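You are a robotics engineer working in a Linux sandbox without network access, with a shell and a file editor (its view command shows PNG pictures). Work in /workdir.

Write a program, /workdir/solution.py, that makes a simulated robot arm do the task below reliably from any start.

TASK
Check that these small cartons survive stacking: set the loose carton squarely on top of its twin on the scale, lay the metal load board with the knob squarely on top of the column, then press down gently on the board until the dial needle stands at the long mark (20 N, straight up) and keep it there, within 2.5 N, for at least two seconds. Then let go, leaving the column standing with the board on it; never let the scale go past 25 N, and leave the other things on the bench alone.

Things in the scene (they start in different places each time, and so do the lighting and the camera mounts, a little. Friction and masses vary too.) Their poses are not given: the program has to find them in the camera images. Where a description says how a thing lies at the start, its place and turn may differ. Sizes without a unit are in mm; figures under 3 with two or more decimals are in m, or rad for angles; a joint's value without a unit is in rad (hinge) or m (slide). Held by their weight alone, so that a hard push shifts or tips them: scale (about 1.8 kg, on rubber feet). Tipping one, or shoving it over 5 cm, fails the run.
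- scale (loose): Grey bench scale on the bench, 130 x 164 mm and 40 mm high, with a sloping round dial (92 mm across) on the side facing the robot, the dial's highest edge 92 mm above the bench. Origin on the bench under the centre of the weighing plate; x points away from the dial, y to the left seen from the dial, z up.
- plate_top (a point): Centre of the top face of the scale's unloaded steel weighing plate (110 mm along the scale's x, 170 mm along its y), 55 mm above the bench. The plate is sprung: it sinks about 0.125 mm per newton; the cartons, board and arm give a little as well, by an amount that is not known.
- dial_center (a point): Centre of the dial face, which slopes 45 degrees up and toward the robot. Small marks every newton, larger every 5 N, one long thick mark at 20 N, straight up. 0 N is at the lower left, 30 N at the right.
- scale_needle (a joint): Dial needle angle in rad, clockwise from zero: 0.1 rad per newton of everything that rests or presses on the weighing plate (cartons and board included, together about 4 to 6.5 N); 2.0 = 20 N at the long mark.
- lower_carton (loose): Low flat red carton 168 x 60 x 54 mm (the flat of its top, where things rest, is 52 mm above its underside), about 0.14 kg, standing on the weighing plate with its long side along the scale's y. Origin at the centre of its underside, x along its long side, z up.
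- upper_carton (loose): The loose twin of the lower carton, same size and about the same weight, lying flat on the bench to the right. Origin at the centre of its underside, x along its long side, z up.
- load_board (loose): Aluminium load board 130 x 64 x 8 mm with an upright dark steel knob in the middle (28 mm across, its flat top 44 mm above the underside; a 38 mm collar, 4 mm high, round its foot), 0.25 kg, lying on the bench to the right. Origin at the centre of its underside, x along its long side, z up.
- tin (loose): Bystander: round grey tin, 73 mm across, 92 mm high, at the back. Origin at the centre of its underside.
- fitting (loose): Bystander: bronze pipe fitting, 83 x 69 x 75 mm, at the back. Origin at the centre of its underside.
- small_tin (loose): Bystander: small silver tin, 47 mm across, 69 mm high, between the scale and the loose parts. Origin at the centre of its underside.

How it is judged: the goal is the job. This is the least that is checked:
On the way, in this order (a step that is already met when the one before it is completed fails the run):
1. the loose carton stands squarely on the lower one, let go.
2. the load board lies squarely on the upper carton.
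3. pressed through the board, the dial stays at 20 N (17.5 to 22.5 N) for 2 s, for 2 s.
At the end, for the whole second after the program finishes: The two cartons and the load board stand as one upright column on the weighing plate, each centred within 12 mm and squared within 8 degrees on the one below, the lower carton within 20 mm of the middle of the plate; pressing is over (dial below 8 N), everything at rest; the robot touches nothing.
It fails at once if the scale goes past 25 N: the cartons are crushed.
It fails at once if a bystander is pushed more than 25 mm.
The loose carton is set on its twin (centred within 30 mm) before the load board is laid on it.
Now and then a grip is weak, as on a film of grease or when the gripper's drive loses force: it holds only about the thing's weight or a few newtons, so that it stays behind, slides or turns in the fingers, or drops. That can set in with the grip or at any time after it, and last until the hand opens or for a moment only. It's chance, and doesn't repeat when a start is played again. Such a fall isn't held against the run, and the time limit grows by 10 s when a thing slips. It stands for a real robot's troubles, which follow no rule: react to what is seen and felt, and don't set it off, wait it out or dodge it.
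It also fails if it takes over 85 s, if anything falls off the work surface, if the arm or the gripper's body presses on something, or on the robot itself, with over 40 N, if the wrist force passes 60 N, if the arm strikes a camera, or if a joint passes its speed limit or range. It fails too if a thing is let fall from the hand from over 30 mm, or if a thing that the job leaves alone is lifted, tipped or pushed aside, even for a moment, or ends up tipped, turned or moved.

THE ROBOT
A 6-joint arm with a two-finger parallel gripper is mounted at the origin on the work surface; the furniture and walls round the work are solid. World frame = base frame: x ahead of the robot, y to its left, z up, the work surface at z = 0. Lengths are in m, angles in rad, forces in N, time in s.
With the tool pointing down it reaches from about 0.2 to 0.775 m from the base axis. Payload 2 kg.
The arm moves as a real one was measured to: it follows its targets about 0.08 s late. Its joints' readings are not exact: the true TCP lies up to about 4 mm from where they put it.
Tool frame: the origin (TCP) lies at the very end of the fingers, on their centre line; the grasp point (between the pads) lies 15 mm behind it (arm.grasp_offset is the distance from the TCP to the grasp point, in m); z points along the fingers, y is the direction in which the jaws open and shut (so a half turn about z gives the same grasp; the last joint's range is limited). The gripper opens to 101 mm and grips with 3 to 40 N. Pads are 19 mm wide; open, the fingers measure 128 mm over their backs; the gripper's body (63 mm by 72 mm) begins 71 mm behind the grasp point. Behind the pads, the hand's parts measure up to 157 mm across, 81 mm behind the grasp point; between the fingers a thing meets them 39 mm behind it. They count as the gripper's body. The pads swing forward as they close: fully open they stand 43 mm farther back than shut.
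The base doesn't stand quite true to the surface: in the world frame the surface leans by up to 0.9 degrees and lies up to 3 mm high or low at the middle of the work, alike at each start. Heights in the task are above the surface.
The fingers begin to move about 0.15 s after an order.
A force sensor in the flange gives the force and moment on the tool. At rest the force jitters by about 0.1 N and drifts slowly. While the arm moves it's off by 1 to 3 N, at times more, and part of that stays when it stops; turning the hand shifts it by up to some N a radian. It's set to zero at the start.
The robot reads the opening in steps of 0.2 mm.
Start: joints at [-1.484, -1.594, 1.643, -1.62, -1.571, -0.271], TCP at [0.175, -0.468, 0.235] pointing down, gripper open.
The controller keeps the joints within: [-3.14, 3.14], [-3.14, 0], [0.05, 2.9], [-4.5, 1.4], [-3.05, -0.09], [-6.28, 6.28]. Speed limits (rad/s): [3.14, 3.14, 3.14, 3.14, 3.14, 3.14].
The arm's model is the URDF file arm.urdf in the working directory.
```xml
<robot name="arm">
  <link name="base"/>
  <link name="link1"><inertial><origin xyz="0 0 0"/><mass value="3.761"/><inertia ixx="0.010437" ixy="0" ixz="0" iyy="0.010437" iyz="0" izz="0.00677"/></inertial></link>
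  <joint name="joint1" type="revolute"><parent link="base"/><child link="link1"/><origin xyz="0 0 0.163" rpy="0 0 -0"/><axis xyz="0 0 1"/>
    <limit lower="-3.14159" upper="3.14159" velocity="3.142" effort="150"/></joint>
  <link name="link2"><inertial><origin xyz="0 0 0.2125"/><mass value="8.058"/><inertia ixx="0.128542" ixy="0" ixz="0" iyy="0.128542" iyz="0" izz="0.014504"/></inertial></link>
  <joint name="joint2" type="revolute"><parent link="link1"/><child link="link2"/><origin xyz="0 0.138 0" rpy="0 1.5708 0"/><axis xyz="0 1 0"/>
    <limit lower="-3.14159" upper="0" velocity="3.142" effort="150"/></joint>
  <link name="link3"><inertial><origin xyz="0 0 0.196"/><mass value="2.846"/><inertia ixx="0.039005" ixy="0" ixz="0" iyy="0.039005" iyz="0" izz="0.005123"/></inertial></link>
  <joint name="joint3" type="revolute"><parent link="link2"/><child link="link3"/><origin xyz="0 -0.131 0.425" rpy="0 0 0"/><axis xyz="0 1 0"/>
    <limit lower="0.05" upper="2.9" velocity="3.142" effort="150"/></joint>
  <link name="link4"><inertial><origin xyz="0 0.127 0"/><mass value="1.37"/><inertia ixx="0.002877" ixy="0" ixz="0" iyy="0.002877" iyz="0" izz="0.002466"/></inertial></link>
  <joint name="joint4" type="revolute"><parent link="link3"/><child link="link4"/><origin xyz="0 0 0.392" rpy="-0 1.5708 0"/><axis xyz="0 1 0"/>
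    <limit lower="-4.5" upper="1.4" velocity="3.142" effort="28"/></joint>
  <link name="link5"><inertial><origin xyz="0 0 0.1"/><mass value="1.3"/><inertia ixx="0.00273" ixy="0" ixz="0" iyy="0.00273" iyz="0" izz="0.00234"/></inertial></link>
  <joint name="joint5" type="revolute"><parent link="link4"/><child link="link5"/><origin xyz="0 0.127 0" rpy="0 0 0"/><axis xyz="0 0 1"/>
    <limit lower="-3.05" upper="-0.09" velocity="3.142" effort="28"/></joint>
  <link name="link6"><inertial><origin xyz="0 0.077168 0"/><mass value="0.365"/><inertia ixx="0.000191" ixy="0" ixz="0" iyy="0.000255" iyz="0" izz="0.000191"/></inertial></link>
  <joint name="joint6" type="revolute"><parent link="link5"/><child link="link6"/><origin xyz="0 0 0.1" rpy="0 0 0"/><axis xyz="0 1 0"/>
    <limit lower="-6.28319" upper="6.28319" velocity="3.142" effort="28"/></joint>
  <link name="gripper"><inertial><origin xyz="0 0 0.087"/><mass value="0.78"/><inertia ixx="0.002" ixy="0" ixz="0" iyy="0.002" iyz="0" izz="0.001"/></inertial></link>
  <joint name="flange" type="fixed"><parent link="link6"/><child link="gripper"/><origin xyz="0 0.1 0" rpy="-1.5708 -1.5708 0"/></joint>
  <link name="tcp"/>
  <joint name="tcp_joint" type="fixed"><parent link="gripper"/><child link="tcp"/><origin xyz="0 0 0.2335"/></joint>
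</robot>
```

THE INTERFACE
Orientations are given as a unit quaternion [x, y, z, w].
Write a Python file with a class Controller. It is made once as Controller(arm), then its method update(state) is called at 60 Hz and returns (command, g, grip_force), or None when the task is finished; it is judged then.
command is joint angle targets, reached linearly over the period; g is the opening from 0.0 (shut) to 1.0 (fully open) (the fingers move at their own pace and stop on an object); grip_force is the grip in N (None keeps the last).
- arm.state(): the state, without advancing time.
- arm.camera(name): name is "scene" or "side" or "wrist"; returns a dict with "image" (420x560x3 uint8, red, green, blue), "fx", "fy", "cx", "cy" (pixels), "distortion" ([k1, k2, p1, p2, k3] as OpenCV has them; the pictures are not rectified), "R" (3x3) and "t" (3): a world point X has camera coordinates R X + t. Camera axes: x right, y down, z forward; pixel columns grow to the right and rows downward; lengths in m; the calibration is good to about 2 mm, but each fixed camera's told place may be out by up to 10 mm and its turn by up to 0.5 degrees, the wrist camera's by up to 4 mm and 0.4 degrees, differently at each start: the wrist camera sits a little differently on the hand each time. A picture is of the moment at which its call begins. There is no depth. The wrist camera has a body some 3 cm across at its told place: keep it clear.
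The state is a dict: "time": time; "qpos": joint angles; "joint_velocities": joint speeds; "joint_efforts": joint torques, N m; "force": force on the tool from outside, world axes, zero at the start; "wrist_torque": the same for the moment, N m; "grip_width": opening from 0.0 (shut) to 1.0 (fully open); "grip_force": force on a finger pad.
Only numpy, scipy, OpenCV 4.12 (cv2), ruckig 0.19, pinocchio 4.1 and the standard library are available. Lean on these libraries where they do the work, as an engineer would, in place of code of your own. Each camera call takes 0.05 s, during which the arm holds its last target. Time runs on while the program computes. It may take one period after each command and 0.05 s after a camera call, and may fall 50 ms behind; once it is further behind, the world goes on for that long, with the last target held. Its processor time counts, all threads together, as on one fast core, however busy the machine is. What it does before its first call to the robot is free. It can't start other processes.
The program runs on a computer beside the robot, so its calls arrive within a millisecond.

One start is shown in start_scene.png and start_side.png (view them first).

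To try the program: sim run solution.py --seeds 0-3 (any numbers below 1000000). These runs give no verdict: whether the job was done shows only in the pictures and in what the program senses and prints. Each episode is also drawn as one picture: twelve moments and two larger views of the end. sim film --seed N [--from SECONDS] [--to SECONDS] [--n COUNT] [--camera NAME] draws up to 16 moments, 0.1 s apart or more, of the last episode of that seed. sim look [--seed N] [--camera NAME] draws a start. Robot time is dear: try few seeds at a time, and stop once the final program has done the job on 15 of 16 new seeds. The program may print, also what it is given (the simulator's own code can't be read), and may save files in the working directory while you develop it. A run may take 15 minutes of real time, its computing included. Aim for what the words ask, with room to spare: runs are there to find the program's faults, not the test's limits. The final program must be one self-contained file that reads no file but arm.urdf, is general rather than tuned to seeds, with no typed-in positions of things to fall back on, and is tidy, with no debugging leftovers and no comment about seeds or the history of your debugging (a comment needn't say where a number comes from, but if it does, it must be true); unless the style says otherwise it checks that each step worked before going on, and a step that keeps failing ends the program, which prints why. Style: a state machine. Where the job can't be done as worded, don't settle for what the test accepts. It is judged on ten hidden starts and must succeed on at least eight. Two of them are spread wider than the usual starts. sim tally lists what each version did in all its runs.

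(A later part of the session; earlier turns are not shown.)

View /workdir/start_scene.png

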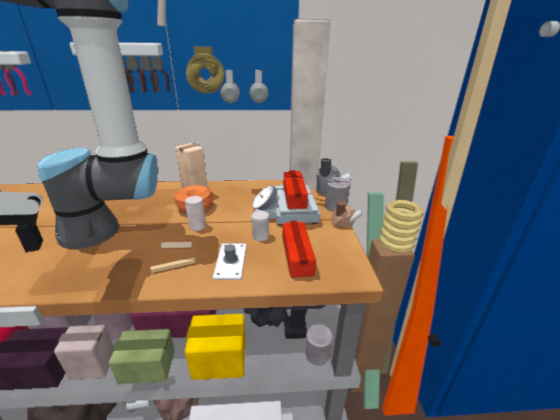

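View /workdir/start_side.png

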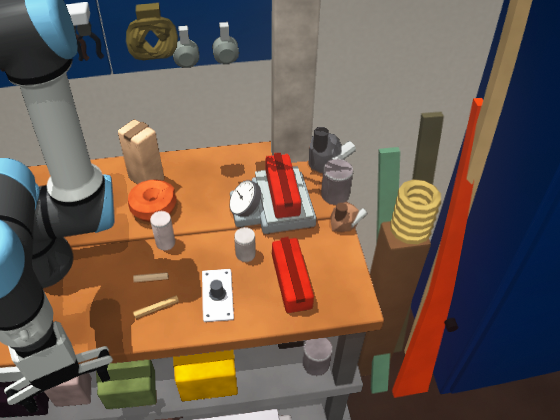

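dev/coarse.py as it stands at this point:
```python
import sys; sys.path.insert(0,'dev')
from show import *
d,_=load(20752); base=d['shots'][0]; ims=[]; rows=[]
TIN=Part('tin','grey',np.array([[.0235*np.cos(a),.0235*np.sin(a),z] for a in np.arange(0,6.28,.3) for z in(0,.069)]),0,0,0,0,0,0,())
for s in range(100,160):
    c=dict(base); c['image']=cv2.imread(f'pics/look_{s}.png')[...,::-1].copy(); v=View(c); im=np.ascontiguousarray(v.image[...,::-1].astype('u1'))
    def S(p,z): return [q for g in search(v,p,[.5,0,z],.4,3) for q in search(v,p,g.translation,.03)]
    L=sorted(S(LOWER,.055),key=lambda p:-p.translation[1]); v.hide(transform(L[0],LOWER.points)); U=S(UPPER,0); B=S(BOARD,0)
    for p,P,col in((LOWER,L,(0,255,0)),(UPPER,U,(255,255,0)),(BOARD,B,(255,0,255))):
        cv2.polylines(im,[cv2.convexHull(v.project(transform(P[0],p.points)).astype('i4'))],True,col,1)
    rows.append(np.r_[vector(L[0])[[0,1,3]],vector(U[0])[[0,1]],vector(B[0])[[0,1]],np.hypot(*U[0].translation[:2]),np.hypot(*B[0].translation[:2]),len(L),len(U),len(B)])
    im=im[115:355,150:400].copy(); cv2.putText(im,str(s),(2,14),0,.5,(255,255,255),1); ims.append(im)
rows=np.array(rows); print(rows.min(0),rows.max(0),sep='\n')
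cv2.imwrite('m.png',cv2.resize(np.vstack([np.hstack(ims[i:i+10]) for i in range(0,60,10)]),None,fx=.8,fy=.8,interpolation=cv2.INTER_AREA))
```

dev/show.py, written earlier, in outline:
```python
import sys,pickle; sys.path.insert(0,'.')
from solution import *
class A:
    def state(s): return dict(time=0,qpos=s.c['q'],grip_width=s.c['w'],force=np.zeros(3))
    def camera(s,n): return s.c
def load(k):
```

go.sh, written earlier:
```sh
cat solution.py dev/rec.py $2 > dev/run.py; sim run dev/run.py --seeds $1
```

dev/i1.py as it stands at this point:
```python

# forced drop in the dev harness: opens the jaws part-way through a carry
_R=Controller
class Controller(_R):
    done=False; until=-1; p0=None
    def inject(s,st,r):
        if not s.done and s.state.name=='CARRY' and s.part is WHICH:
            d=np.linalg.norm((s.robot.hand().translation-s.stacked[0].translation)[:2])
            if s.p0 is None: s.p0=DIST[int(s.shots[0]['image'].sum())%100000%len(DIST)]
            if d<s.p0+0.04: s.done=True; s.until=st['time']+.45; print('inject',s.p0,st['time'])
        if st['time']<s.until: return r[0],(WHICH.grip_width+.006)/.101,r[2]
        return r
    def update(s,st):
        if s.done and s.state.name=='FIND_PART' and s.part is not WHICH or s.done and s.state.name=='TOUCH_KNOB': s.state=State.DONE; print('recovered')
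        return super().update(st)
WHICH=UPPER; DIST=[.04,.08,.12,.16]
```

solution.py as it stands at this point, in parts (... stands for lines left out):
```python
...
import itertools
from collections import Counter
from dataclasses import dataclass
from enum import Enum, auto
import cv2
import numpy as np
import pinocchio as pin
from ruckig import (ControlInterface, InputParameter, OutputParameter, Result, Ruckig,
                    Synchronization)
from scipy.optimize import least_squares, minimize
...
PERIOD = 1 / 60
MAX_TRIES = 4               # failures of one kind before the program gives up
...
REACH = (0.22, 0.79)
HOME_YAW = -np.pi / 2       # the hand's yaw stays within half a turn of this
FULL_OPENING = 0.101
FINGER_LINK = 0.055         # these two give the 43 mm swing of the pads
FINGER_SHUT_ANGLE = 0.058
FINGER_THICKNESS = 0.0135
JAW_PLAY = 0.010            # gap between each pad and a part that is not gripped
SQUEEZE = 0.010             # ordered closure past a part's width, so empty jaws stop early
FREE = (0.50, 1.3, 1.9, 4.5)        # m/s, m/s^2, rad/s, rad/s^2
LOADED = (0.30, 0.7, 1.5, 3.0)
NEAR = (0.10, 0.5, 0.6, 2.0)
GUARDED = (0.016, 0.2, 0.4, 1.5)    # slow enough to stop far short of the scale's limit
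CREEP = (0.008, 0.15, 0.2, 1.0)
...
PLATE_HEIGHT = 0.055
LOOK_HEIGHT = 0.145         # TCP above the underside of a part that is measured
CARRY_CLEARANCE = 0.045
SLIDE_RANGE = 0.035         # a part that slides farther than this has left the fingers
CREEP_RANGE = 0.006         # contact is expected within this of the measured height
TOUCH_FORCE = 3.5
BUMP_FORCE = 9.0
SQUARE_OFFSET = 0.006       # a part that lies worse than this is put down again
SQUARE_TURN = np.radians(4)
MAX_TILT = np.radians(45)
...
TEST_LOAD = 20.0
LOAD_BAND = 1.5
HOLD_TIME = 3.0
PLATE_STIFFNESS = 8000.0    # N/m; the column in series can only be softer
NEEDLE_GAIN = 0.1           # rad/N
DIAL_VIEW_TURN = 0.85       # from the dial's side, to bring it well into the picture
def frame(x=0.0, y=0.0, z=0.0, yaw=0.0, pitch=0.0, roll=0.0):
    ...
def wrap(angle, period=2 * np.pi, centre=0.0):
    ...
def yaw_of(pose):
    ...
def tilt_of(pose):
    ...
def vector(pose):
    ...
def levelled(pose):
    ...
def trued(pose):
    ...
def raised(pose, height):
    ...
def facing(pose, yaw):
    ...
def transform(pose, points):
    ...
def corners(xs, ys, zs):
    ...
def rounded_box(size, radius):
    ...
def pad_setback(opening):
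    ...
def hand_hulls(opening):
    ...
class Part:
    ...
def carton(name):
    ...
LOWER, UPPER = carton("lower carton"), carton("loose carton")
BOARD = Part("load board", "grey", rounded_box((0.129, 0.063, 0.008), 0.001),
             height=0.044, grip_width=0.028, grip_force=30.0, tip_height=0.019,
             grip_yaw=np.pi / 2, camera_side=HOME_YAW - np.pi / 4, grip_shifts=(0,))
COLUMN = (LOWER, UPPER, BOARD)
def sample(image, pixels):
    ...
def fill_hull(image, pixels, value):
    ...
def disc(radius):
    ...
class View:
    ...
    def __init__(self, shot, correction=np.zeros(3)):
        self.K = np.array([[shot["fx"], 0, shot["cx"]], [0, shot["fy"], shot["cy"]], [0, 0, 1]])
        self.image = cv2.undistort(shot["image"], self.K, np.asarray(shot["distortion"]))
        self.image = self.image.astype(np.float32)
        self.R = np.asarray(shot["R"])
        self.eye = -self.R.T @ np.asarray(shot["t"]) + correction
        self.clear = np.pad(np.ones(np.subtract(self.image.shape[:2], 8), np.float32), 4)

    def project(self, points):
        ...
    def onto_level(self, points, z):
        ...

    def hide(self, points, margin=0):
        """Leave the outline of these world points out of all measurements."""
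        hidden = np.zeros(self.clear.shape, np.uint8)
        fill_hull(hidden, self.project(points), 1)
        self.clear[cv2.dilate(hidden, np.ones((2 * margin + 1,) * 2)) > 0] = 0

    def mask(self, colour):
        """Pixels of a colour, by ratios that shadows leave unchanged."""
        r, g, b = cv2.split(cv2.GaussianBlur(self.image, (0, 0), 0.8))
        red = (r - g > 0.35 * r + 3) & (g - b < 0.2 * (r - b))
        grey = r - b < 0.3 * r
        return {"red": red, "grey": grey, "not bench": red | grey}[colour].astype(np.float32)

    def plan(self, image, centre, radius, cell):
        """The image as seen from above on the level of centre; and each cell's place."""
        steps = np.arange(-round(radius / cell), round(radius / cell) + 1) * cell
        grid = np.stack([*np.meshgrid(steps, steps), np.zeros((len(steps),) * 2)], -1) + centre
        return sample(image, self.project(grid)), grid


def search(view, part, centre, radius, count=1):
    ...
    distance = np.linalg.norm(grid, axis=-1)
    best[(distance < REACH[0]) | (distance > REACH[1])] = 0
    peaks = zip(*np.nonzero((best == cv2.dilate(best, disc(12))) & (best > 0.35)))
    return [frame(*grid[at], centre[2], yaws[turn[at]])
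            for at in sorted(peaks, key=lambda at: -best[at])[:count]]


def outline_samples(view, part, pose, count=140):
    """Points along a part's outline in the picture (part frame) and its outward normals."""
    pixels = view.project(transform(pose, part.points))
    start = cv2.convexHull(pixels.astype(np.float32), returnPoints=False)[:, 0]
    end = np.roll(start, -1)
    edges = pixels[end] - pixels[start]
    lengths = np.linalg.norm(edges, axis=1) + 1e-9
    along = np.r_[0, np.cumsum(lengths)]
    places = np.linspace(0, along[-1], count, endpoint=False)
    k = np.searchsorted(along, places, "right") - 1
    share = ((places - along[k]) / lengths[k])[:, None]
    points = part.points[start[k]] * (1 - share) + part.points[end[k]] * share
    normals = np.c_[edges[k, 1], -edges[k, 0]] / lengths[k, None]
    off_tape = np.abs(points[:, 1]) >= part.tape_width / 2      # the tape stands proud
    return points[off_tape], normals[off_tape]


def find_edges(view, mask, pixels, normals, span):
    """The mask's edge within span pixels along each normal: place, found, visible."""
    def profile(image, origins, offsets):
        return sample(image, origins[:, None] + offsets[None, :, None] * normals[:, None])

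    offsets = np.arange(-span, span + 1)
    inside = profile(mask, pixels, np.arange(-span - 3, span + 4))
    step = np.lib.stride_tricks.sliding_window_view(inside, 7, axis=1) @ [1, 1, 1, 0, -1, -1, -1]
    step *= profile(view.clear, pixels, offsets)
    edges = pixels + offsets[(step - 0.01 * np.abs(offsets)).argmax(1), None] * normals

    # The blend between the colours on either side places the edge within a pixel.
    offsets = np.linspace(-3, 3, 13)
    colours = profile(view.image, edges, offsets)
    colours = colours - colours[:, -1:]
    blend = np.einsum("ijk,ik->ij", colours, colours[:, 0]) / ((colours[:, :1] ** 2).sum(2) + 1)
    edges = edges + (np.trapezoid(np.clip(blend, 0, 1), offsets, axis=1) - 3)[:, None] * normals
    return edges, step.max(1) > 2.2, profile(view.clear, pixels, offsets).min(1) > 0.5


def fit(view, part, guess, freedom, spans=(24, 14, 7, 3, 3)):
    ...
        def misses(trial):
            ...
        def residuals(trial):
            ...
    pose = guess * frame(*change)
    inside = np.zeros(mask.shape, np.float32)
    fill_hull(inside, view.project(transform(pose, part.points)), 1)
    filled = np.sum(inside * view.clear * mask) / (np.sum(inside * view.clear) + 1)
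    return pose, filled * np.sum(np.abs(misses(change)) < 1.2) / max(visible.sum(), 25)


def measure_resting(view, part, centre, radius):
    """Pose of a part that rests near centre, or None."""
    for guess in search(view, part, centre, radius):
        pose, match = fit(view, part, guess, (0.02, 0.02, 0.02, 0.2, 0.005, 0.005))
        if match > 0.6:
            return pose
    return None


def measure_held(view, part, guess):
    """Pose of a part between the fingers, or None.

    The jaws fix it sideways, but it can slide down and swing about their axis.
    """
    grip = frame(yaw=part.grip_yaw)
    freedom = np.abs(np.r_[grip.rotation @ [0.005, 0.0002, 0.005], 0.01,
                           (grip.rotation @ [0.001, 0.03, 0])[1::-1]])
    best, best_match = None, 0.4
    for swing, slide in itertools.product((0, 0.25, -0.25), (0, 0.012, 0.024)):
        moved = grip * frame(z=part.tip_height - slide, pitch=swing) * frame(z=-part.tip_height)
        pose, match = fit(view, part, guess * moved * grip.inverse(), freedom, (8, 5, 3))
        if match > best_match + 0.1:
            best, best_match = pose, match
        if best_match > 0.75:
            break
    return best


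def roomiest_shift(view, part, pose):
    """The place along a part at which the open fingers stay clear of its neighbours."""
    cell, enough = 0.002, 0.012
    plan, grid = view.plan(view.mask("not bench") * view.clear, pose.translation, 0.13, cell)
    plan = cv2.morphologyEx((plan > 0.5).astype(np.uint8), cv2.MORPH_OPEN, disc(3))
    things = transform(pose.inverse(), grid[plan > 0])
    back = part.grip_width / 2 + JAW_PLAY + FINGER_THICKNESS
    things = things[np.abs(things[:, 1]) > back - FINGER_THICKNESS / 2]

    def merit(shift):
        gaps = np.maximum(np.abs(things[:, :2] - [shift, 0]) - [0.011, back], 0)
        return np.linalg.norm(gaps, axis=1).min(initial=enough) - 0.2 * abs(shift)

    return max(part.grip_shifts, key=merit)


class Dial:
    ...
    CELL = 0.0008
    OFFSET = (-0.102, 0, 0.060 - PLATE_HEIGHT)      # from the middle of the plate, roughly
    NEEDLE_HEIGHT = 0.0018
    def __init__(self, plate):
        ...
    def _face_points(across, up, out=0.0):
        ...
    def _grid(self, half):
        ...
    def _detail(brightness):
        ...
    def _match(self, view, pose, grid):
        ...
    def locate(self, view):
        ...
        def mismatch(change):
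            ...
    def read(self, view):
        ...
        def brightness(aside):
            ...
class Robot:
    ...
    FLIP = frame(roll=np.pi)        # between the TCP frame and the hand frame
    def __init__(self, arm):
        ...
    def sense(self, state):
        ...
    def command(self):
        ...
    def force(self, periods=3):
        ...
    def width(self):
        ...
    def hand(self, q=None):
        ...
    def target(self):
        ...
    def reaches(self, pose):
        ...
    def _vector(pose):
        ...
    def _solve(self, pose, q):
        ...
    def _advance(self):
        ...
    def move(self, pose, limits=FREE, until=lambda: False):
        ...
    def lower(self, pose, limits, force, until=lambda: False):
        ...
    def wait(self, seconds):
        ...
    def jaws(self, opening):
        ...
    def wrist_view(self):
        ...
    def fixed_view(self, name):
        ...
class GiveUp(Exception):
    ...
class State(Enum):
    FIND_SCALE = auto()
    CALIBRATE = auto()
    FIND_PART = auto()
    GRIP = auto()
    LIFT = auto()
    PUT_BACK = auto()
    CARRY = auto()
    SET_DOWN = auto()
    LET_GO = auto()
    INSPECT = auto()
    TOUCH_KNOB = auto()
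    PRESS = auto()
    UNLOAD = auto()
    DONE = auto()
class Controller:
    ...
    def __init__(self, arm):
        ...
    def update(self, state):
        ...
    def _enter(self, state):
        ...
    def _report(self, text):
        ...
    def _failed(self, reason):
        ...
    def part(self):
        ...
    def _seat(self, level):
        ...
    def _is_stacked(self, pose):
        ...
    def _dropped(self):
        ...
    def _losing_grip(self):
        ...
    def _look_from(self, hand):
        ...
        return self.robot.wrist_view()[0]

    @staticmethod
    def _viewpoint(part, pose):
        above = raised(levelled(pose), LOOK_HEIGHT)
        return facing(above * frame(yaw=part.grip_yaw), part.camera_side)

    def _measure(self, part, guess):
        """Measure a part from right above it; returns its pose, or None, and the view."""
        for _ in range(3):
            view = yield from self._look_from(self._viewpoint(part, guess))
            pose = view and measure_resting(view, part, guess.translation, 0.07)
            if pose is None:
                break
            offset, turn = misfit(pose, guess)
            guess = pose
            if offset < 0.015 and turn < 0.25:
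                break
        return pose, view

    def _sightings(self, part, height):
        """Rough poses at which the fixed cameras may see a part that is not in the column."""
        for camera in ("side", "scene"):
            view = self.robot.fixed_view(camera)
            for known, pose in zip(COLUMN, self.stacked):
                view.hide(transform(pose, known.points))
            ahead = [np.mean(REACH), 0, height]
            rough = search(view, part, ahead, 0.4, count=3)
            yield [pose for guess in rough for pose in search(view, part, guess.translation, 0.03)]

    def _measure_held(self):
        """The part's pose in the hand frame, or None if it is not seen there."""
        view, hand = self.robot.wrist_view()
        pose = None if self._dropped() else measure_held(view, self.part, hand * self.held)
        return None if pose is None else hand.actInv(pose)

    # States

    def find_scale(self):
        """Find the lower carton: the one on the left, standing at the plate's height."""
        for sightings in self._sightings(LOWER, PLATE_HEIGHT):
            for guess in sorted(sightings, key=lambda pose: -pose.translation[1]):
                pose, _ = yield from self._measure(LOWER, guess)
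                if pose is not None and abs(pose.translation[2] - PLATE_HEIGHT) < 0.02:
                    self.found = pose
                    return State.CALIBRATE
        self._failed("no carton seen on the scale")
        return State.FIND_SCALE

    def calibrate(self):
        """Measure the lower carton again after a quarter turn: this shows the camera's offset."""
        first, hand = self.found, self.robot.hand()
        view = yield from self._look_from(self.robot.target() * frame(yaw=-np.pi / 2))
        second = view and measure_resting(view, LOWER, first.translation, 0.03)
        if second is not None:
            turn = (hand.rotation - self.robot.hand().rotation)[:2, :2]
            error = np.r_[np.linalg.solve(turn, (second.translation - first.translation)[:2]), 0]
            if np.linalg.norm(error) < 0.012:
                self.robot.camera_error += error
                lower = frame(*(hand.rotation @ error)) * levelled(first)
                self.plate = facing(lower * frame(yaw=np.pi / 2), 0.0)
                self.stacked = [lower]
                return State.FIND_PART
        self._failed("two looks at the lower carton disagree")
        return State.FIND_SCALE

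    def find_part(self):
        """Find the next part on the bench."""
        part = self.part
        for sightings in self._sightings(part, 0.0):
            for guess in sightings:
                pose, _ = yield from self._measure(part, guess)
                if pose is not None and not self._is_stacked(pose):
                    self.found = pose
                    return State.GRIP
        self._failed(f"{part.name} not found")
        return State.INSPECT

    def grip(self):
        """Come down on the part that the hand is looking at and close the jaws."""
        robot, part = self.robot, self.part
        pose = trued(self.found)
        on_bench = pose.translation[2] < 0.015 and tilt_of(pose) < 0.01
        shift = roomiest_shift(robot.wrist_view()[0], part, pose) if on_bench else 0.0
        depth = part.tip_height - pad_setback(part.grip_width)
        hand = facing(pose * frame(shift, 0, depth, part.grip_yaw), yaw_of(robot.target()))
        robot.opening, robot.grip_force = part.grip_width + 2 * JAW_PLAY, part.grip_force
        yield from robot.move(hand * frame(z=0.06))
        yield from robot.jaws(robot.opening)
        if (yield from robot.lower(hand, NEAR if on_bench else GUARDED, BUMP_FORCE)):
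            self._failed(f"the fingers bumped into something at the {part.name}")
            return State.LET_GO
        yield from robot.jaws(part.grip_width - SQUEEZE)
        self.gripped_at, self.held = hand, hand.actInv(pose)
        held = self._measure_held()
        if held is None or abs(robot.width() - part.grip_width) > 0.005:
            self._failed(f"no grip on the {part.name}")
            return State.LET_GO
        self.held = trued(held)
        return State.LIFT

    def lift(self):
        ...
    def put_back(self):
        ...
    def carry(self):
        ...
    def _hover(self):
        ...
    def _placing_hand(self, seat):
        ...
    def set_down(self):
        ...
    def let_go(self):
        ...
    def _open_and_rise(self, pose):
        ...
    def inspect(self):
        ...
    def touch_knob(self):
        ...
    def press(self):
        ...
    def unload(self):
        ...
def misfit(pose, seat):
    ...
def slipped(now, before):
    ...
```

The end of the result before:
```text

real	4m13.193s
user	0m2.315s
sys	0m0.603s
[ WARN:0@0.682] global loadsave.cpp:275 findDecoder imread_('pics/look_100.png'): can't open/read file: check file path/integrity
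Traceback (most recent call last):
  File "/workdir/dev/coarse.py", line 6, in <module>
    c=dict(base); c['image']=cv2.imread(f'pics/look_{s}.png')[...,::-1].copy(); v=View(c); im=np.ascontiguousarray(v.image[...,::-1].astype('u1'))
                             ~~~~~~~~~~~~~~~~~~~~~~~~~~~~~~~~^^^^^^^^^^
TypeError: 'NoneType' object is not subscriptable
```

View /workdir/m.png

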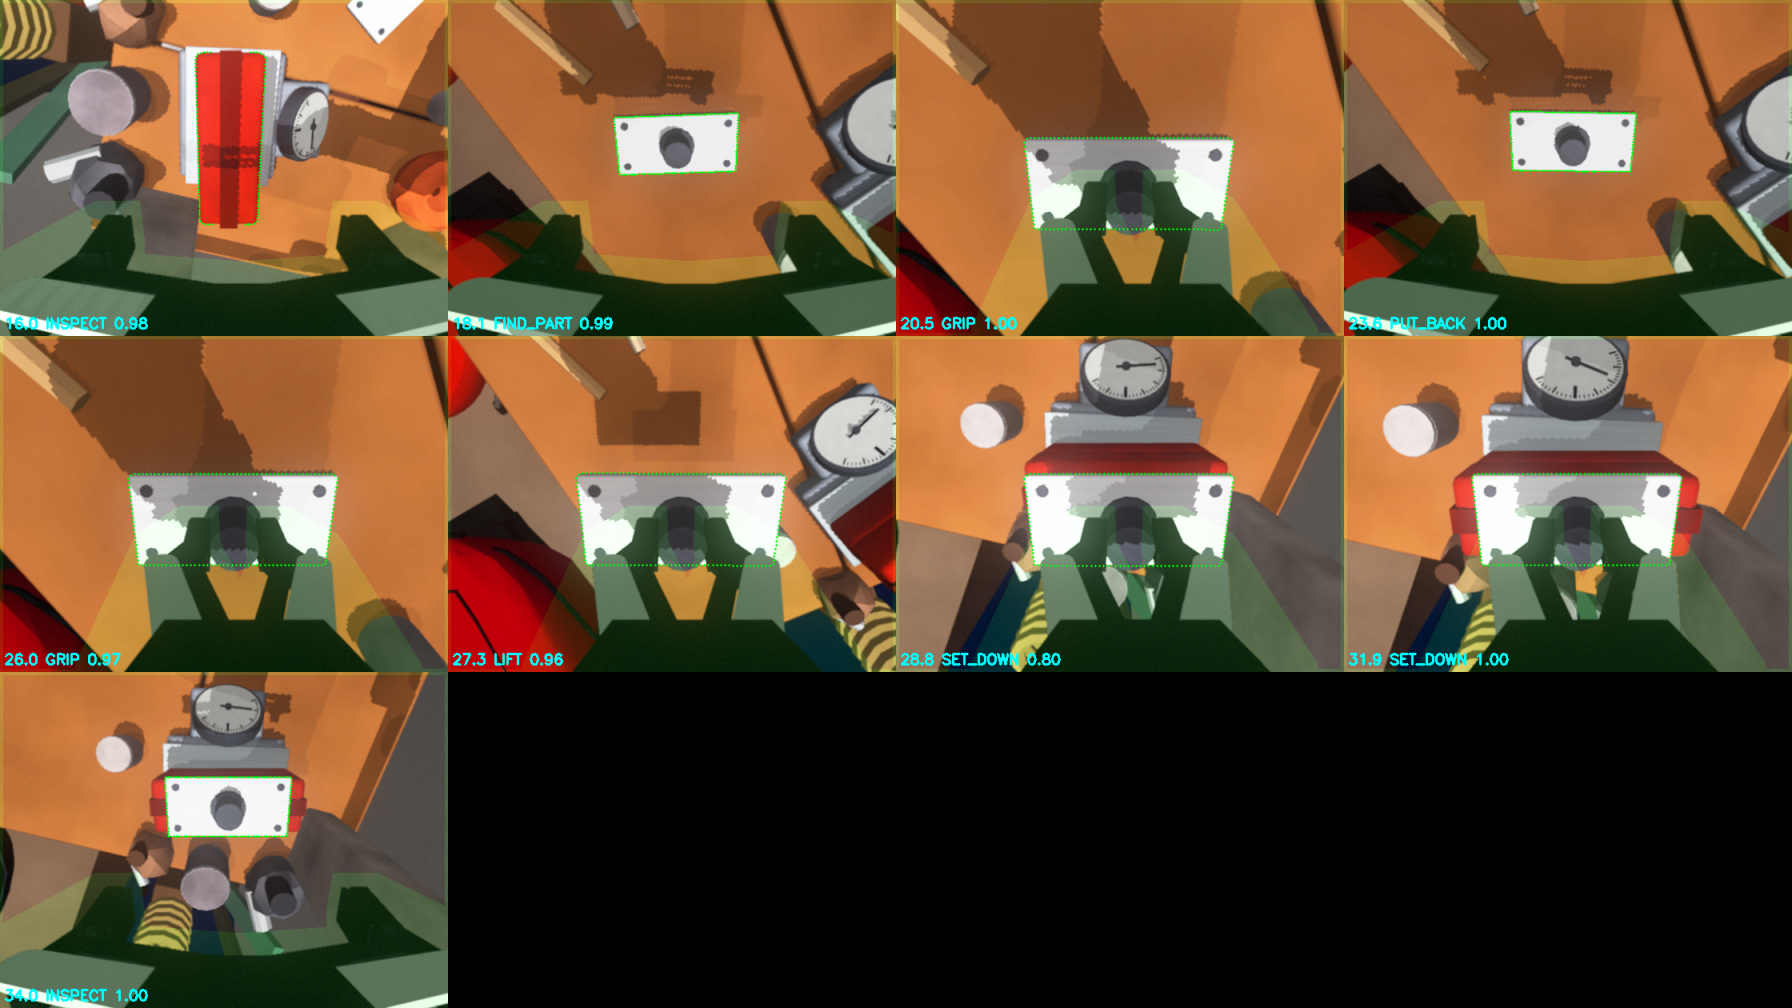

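```bash
cd /workdir; ls pics | grep look | sort -V | tail -2; sed -i "s/look_{s}/look_{s-85}/" dev/coarse.py; python dev/coarse.py
```

View /workdir/m.png

```text
look_73.png
look_74.png
[ 0.496  -0.012   1.1781  0.4    -0.196   0.376  -0.24    0.4403  0.4316  2.      1.      3.    ]
[ 0.6     0.176   2.0944  0.692  -0.08    0.696  -0.072   0.7023  0.7324  3.      3.      3.    ]
```

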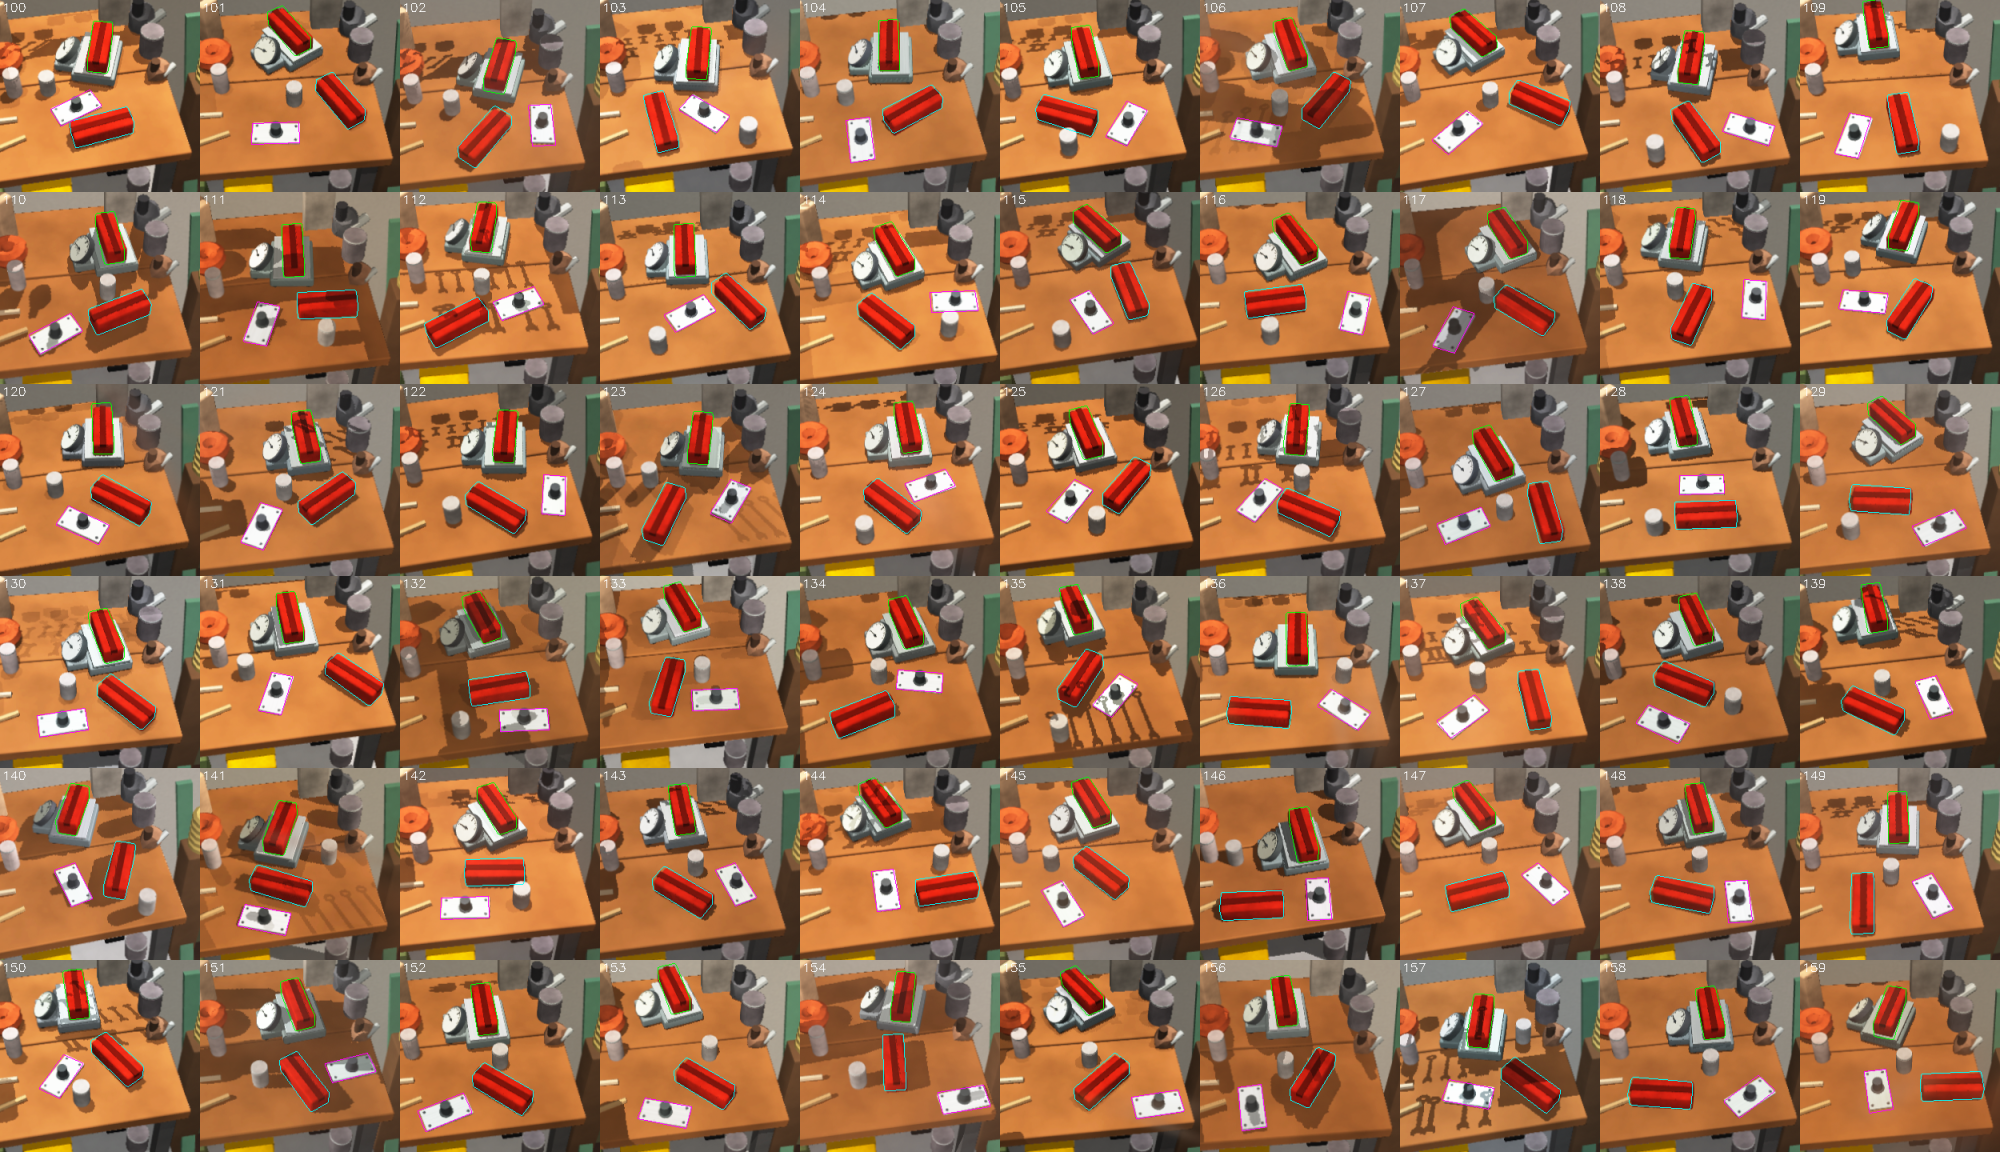

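```bash
cd /workdir; python - <<'E'
exec(open('dev/ed.py').read())
between("def measure_resting","def measure_held",'''def measure_flat(view, part, guess):
    """Pose of a part that lies flat and in full view near the guess, or None."""
    pose, match = fit(view, part, guess, (0.02, 0.02, 0.02, 0.2, 0.005, 0.005))
    return pose if match > 0.75 else None


def measure_fallen(view, part, guess):
    """Pose of a part that may lean on something or show only some of its outline, or None."""
    best, best_match = None, 0.45
    centre = pin.SE3(np.eye(3), part.points.mean(0))
    tilts = [(pitch, 0) for pitch in (0, 0.25, -0.25, 0.5, -0.5)] + [(0, 0.35), (0, -0.35)]
    for (pitch, roll), turn in itertools.product(tilts, (0, 0.2, -0.2)):
        leaning = frame(yaw=turn, pitch=pitch, roll=roll)
        middle = (guess * centre).translation
        lift = -transform(leaning, part.points)[:, 2].min()
        middle = view.onto_level(middle, middle[2] + lift)
        start = frame(*middle, yaw_of(guess)) * leaning * centre.inverse()
        give = 0.1 if pitch or roll else 0.003
        pose, match = fit(view, part, start, (0.02, 0.02, 0.01, 0.2, give, give))
        match -= 0.1 * (tilt_of(pose) > 0.05)       # lying flat is the likelier
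        if match > best_match and tilt_of(pose) < MAX_TILT:
            best, best_match = pose, match
        if best_match > 0.85:
            break
    return best


''')
between("    def _measure(self","    def _sightings",'''    def _measure(self, part, guess):
        """Measure a resting part from right above it; returns its pose, or None."""
        pose, level = None, guess.translation[2]
        for looks_left in (2, 1, 0):
            aim = guess
            view = yield from self._look_from(self._viewpoint(part, aim))
            rough = view and search(view, part, [*aim.translation[:2], level], 0.08)
            if not rough:
                break
            pose = measure_flat(view, part, rough[0])
            guess = pose or rough[0]
            offset, turn = misfit(guess, aim)
            if looks_left and (offset > 0.02 or turn > 0.25):
                guess = frame(*guess.translation[:2], level, yaw_of(guess))
                continue
            if pose is None:
                self._hide_column(view, part)
                pose = measure_fallen(view, part, guess)
            break
        return pose

    def _hide_column(self, view, part):
        """Leave out the stacked parts below this one that could be taken for it."""
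        for other, pose in zip(COLUMN[:COLUMN.index(part)], self.stacked):
            if other.colour == part.colour:
                view.hide(transform(pose, other.points), margin=2)

''')
rep('''            for known, pose in zip(COLUMN, self.stacked):
                view.hide(transform(pose, known.points))
''','''            self._hide_column(view, part)
''')
s=s.replace("pose, _ = yield from","pose = yield from")
rep("second = view and measure_resting(view, LOWER, first.translation, 0.03)","second = view and measure_flat(view, LOWER, first)")
E
python - <<'E'
import sys,glob,time; sys.path.insert(0,'dev')
from show import *
for f in glob.glob('data/r_*.pkl'):
    d,view=load(f[7:-4]); o=[]
    for i,n,p,m,fr in [d['fits'][0],[x for x in d['fits'] if x[1]==UPPER.name][0]]+[x for x in d['fits'] if x[1]==BOARD.name][:1]:
        v,h=view(i); part=[q for q in COLUMN if q.name==n][0]; M=np.zeros((420,560),'u1'); fill_hull(M,v.project(transform(frame(*p),part.points)),1); M=cv2.erode(M,disc(4))>0
        r,g,b=cv2.split(cv2.GaussianBlur(v.image,(0,0),.8))
        if part is BOARD: o+=['grey',np.percentile(((r-b)/r)[M],99).round(2), 'bench',np.percentile(((r-b)/r)[60:200,60:160],50).round(2),np.percentile(((g-b)/(r-b+.01))[60:200,60:160],50).round(2)]
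        else: o+=[np.percentile(((g-b)/(r-b))[M],99).round(2),np.percentile(((r-g-3)/r)[M],1).round(2)]
    print(f,*o)
d,view=load(13054); out=[]
for i,c in enumerate(d['shots']):
    if c['st']=='INSPECT':
        v,h=view(i); L=frame(*d['plate'])*frame(yaw=-np.pi/2); g=search(v,UPPER,raised(L,.052).translation,.08)
        print(vector(g[0]),measure_flat(v,UPPER,g[0])); v.hide(transform(L,LOWER.points),2); t=time.process_time(); P=measure_fallen(v,UPPER,g[0]); print(time.process_time()-t,P and vector(P))
        im=np.ascontiguousarray(v.image[...,::-1].astype('u1'))
        if P: cv2.polylines(im,[cv2.convexHull(v.project(transform(P,UPPER.points)).astype('i4'))],True,(0,255,0),1)
        out.append(im)
cv2.imwrite('m.png',np.hstack(out))
E
```

View /workdir/m.png

```text
data/r_80000.pkl 0.1 0.81 0.1 0.78 grey -0.0 bench 0.69 0.41
data/r_4553.pkl 0.1 0.76 0.1 0.76 grey 0.0 bench 0.7 0.44
data/r_33424.pkl 0.09 0.77 0.1 0.76
data/r_10258.pkl 0.1 0.77 0.09 0.78 grey 0.0 bench 0.42 0.44
data/r_14588.pkl 0.13 0.6 0.13 0.68 grey 0.03 bench 0.7 0.42
data/r_13054.pkl 0.1 0.8 0.11 0.8
data/r_92144.pkl 0.11 0.7 0.12 0.7 grey -0.0 bench 0.67 0.45
data/r_49734.pkl 0.1 0.68 0.11 0.74 grey 0.0 bench 0.35 0.43
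data/r_20752.pkl 0.14 0.8 0.12 0.8 grey 0.04 bench 0.33 0.39
data/r_19148.pkl 0.1 0.81 0.11 0.74 grey -0.0 bench 0.7 0.4
data/r_69643.pkl 0.11 0.64 0.12 0.55 grey 0.03 bench 0.71 0.41
data/r_16010.pkl 0.14 0.77 0.12 0.79 grey -0.0 bench 0.35 0.43
data/r_5927.pkl 0.12 0.67 0.12 0.63 grey 0.0 bench 0.5 0.39
[ 0.5442  0.0914  0.1091  1.8326 -0.      0.    ] None
0.995406241 [ 0.547   0.0686  0.1364  1.6638 -0.6361  0.0893]
[ 0.5442  0.0914  0.1091  1.8326 -0.      0.    ] None
1.254621067 [ 0.5595  0.0806  0.1208  1.667  -0.5622 -0.317 ]
<stdin>:9: RuntimeWarning: invalid value encountered in divide
<stdin>:9: RuntimeWarning: divide by zero encountered in divide
```

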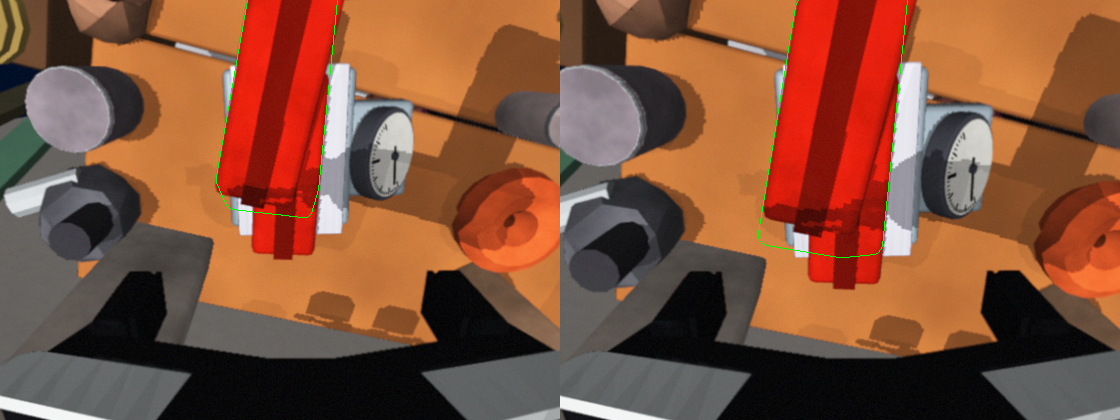

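```bash
cd /workdir; python - <<'E'
exec(open('dev/ed.py').read())
between("def outline_samples","def find_edges",'''def outline_samples(view, part, pose, count=140):
    """Points along a part's outline in the picture (part frame) and its outward normals."""
    pixels = view.project(transform(pose, part.points))
    start = cv2.convexHull(pixels.astype(np.float32), returnPoints=False)[:, 0]
    end = np.roll(start, -1)
    edges = pixels[end] - pixels[start]
    lengths = np.linalg.norm(edges, axis=1) + 1e-9
    along = np.r_[0, np.cumsum(lengths)]
    places = np.linspace(0, along[-1], count, endpoint=False)
    k = np.searchsorted(along, places, "right") - 1
    share = ((places - along[k]) / lengths[k])[:, None]
    points = part.points[start[k]] * (1 - share) + part.points[end[k]] * share
    normals = np.c_[edges[k, 1], -edges[k, 0]] / lengths[k, None]
    off_tape = np.abs(points[:, 1]) >= part.tape_width / 2      # the tape stands proud
    return points[off_tape], normals[off_tape]


''')
between("def find_edges","def measure_flat",'''def find_edges(view, part, pose, span):
    """Look for the part's edge within span pixels of its outline at this pose.

    Returns the outline points, normals and pixels of the edges found, and how many were in view.
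    """
    points, normals = outline_samples(view, part, pose)
    pixels = view.project(transform(pose, points))

    def profile(image, origins, offsets):
        return sample(image, origins[:, None] + offsets[None, :, None] * normals[:, None])

    offsets = np.arange(-span, span + 1)
    clear = profile(view.clear, pixels, offsets)
    inside = profile(view.mask(part.colour), pixels, np.arange(-span - 3, span + 4))
    step = np.lib.stride_tricks.sliding_window_view(inside, 7, axis=1) @ [1, 1, 1, 0, -1, -1, -1]
    step *= clear
    found = step.max(1) > 2.2
    edges = pixels + offsets[(step - 0.01 * np.abs(offsets)).argmax(1), None] * normals

    # The blend between the colours on either side places the edge within a pixel.
    offsets = np.linspace(-3, 3, 13)
    colours = profile(view.image, edges, offsets)
    colours = colours - colours[:, -1:]
    blend = np.einsum("ijk,ik->ij", colours, colours[:, 0]) / ((colours[:, :1] ** 2).sum(2) + 1)
    edges = edges + (np.trapezoid(np.clip(blend, 0, 1), offsets, axis=1) - 3)[:, None] * normals
    return points[found], normals[found], edges[found], np.sum(found | (clear.min(1) > 0.5))


def filled(view, part, pose):
    """The share of a part's visible area that has its colour."""
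    inside = np.zeros_like(view.clear)
    fill_hull(inside, view.project(transform(pose, part.points)), 1)
    inside *= view.clear
    return np.sum(inside * view.mask(part.colour)) / (np.sum(inside) + 1)


def fit(views, part, guess, freedom, spans=(24, 14, 7, 3, 3)):
    """Fit a part's outline to the pictures; returns its pose and the share that matches.

    freedom is how far the pose may be expected to differ from the guess, in the part's frame.
    """
    change, freedom = np.zeros(6), np.asarray(freedom)
    for span in spans:
        finds = [find_edges(view, part, guess * frame(*change), span) for view in views]

        def misses(trial):
            pose = guess * frame(*trial)
            return np.concatenate([
                ((view.project(transform(pose, points)) - edges) * normals).sum(1)
                for view, (points, normals, edges, _) in zip(views, finds)])

        def residuals(trial):
            miss = misses(trial) / (span / 4)
            return np.r_[np.sign(miss) * np.sqrt(np.log1p(miss ** 2)), trial / freedom]

        if len(misses(change)) < 15:
            return guess, 0.0
        change = least_squares(residuals, change, x_scale=freedom, max_nfev=12).x
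    pose = guess * frame(*change)
    matched = np.sum(np.abs(misses(change)) < 1.2) / max(sum(find[-1] for find in finds), 25)
    return pose, matched * min(filled(view, part, pose) for view in views)


''')
rep("fit(view, part, guess, (0.02","fit([view], part, guess, (0.02")
rep("fit(view, part, guess * moved","fit([view], part, guess * moved")
between("def measure_fallen","def measure_held",'''def measure_fallen(views, part, guess):
    """Pose of a part that may lean on something or show only some of its outline, or None."""
    best, best_match = None, 0.45
    centre = frame(*part.points.mean(0))
    middle = (guess * centre).translation
    tilts = [(pitch, 0) for pitch in (0, 0.25, -0.25, 0.5, -0.5)] + [(0, 0.35), (0, -0.35)]
    for (pitch, roll), turn in itertools.product(tilts, (0, 0.2, -0.2)):
        leaning = frame(yaw=turn, pitch=pitch, roll=roll)
        lift = -transform(leaning, part.points)[:, 2].min()
        place = frame(*views[0].onto_level(middle, middle[2] + lift), yaw_of(guess))
        give = 0.05 if pitch or roll else 0.005
        pose, match = fit(views, part, place * leaning * centre.inverse(),
                          (0.02, 0.02, 0.02, 0.2, give, give), (32, 16, 7, 3))
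        match -= 0.05 * (tilt_of(pose) > 0.05)      # lying flat is the likelier
        if match > best_match and tilt_of(pose) < MAX_TILT:
            best, best_match = pose, match
        if best_match > 0.8:
            break
    return best


''')
between("    def mask(self","    def plan(",'''    def mask(self, colour):
        """Pixels that are "red" or "grey", by ratios that shadows leave unchanged."""
        if not self.masks:
            r, g, b = cv2.split(cv2.GaussianBlur(self.image, (0, 0), 0.8))
            self.masks["red"] = np.float32((r - g > 0.35 * r + 3) & (g - b < 0.19 * (r - b)))
            self.masks["grey"] = np.float32(r - b < 0.3 * r)
        return self.masks[colour]

''')
rep("np.float32), 4)\n","np.float32), 4)\n        self.masks = {}\n")
rep('''plan, grid = view.plan(view.mask("not bench") * view.clear, pose.translation, 0.13, cell)''','''not_bench = (view.mask("red") + view.mask("grey")) * view.clear
    plan, grid = view.plan(not_bench, pose.translation, 0.13, cell)''')
between("    def _measure(self","    def _hide_column",'''    def _measure(self, part, guess):
        """Measure a resting part from right above it; returns its pose, or None."""
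        level = guess.translation[2]
        for _ in range(3):
            view = yield from self._look_from(self._viewpoint(part, guess))
            rough = view and search(view, part, guess.translation, 0.08)
            if not rough:
                return None
            pose = measure_flat(view, part, rough[0])
            seen = rough[0] if pose is None else pose
            offset, turn = misfit(seen, guess)
            guess = frame(*seen.translation[:2], level, yaw_of(seen))
            if offset < 0.02 and turn < 0.25:
                break
        if pose is not None:
            return pose

        above = raised(self.robot.target(), 0.03)
        turn = np.copysign(np.pi / 2, wrap(HOME_YAW - np.pi / 4 - yaw_of(above)))
        other = yield from self._look_from(above * frame(yaw=turn))
        views = [view] if other is None else [view, other]
        for view in views:
            self._hide_column(view, part)
        return measure_fallen(views, part, guess)

''')
rep("sorted(sightings, key","sorted(sightings[:2], key")
rep("hand = facing(pose * frame(shift, 0, depth, part.grip_yaw), yaw_of(robot.target()))","hand = facing(pose * frame(shift, 0, depth, part.grip_yaw), yaw_of(robot.target()))")
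s=open('dev/inj.py').read().replace("+.45","+.2"); open('dev/inj.py','w').write(s)
E
(cat dev/inj.py; echo "WHICH=UPPER; DIST=[.04,.08,.12,.16]") > dev/i1.py; (cat dev/inj.py; echo "WHICH=BOARD; DIST=[.03,.06,.10,.14]") > dev/i2.py;  sh dev/go.sh 6,8,105,141 dev/i1.py;  sh dev/go.sh 100,146,154,140 dev/i2.py
```

```text
seed 6: ran (57.28 s)
  peaks (forces smoothed over 0.04 s; joint_speed as a share of its limit): {'wrist_N': 2.63, 'joint_speed': 0.62}
  printed:
    inject 0.12 9.25
      9.8 s  the loose carton was dropped
     15.0 s  loose carton: 69.4 mm and 13.5 degrees off its seat
     15.0 s  the loose carton does not lie squarely
     21.1 s  no grip on the loose carton
     28.6 s  loose carton: 69.3 mm and 13.5 degrees off its seat
     28.6 s  the loose carton does not lie squarely
     34.8 s  no grip on the loose carton
     42.3 s  loose carton: 69.3 mm and 13.5 degrees off its seat
     42.3 s  the loose carton does not lie squarely
     48.5 s  no grip on the loose carton
     55.9 s  loose carton: 69.2 mm and 13.6 degrees off its seat
     55.9 s  the loose carton does not lie squarely
     55.9 s  giving up in INSPECT: the loose carton does not lie squarely, 4 times
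    rec 13054 cam err [-0.0002  0.0009  0.    ] min match 0.0
      padforce LOW 9.42 +2.08 CARRY 0.0 60.9
seed 8: ran (26.4 s, 0.05 s of it while the program computed)
  peaks (forces smoothed over 0.04 s; joint_speed as a share of its limit): {'wrist_N': 11.4, 'joint_speed': 0.69}
  printed:
    inject 0.04 10.6667
     11.2 s  the loose carton was dropped
     13.1 s  loose carton: 17.2 mm and 5.3 degrees off its seat
     13.1 s  the loose carton does not lie squarely
     25.0 s  loose carton: 0.6 mm and 0.1 degrees off its seat
    recovered
    rec 20752 cam err [ 0.0008 -0.0007  0.    ] min match 0.89
      padforce LOW 10.83 +2.38 CARRY 0.0 60.9
seed 105: ran (39.76 s, 0.17 s of it while the program computed)
  peaks (forces smoothed over 0.04 s; joint_speed as a share of its limit): {'wrist_N': 38.39, 'joint_speed': 0.68}
  printed:
      9.1 s  the grip on the loose carton gave way
    inject 0.04 18.6417
     19.1 s  the loose carton was dropped
     23.3 s  loose carton: 20.1 mm and 6.4 degrees off its seat
     23.3 s  the loose carton does not lie squarely
     38.3 s  loose carton: 0.6 mm and 0.3 degrees off its seat
    recovered
    rec 42472 cam err [-0.0014  0.0031  0.    ] min match 0.0
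      padforce LOW 9.01 +0.87 LIFT 12.8 59.9
      padforce ok 9.06 +0.92 LIFT 27.7 59.6
      padforce LOW 12.56 +4.42 PUT_BACK 0.0 60.9
      padforce LOW 18.81 +2.13 CARRY 0.0 60.9
seed 141: stopped at 18.36 s: the arm or the gripper's body pressed on something with over 40 N (gripper body on upper_carton_c0) (18.36 s)
  peaks (forces smoothed over 0.04 s; joint_speed as a share of its limit): {'wrist_N': 41.63, 'joint_speed': 0.73}
  printed:
    inject 0.12 10.3667
     11.2 s  the loose carton was dropped
     14.6 s  lower carton: 3.1 mm and 1.4 degrees off its seat
     18.4 s  the fingers bumped into something at the loose carton
seed 6 drawn, picture: /workdir/pics/film_26_6.png
seed 8 drawn, picture: /workdir/pics/film_26_8.png
seed 105 drawn, picture: /workdir/pics/film_26_105.png
seed 141 drawn, picture: /workdir/pics/film_26_141.png
4 run
seed 100: ran (69.52 s, 1.8 s of it while the program computed)
  peaks (forces smoothed over 0.04 s; joint_speed as a share of its limit): {'wrist_N': 10.54, 'joint_speed': 0.71}
  printed:
     15.2 s  loose carton: 0.6 mm and 0.1 degrees off its seat
    inject 0.06 21.2667
     22.1 s  the load board was dropped
     27.2 s  load board: 70.2 mm and 42.5 degrees off its seat
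     27.2 s  the load board does not lie squarely
     33.9 s  the grip on the load board gave way
     46.3 s  no grip on the load board
     52.1 s  load board: 70.3 mm and 42.5 degrees off its seat
     52.1 s  the load board does not lie squarely
     68.2 s  load board: 1.1 mm and 0.2 degrees off its seat
    recovered
    rec 48701 cam err [ 0.0019 -0.      0.    ] min match 0.0
      padforce LOW 21.43 +2.57 CARRY 1.8 28.0
      padforce LOW 33.88 +0.07 LIFT 11.4 27.5
seed 146: ran (39.05 s)
  peaks (forces smoothed over 0.04 s; joint_speed as a share of its limit): {'wrist_N': 10.9, 'joint_speed': 0.71}
  printed:
     16.2 s  loose carton: 0.5 mm and 0.3 degrees off its seat
    inject 0.1 22.2167
     22.8 s  the load board was dropped
     25.5 s  load board: 63.6 mm and 3.6 degrees off its seat
     25.5 s  the load board does not lie squarely
     37.7 s  load board: 0.1 mm and 0.0 degrees off its seat
    recovered
    rec 86150 cam err [0.0016 0.0042 0.    ] min match 0.76
      padforce LOW 22.38 +1.97 CARRY 0.4 28.2
seed 154: ran (37.73 s)
  peaks (forces smoothed over 0.04 s; joint_speed as a share of its limit): {'wrist_N': 10.46, 'joint_speed': 0.7}
  printed:
     15.4 s  loose carton: 1.4 mm and 0.1 degrees off its seat
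    inject 0.03 22.0667
     22.6 s  the load board was dropped
     24.4 s  load board: 12.7 mm and 4.3 degrees off its seat
     24.4 s  the load board does not lie squarely
     36.4 s  load board: 1.5 mm and 0.2 degrees off its seat
    recovered
    rec 39248 cam err [-0.0011 -0.0014  0.    ] min match 0.83
      padforce LOW 22.23 +2.93 CARRY 0.8 28.0
seed 140: ran (37.97 s)
  peaks (forces smoothed over 0.04 s; joint_speed as a share of its limit): {'wrist_N': 11.35, 'joint_speed': 0.7}
  printed:
     15.5 s  loose carton: 0.6 mm and 0.1 degrees off its seat
    inject 0.1 21.2
     21.8 s  the load board was dropped
     24.4 s  load board: 53.1 mm and 8.1 degrees off its seat
     24.4 s  the load board does not lie squarely
     36.6 s  load board: 0.6 mm and 0.0 degrees off its seat
    recovered
    rec 65774 cam err [-0.0013 -0.0012  0.    ] min match 0.84
      padforce LOW 21.37 +2.17 CARRY 0.9 28.0
seed 100 drawn, picture: /workdir/pics/film_30_100.png
seed 140 drawn, picture: /workdir/pics/film_30_140.png
seed 146 drawn, picture: /workdir/pics/film_30_146.png
seed 154 drawn, picture: /workdir/pics/film_30_154.png
4 run
```

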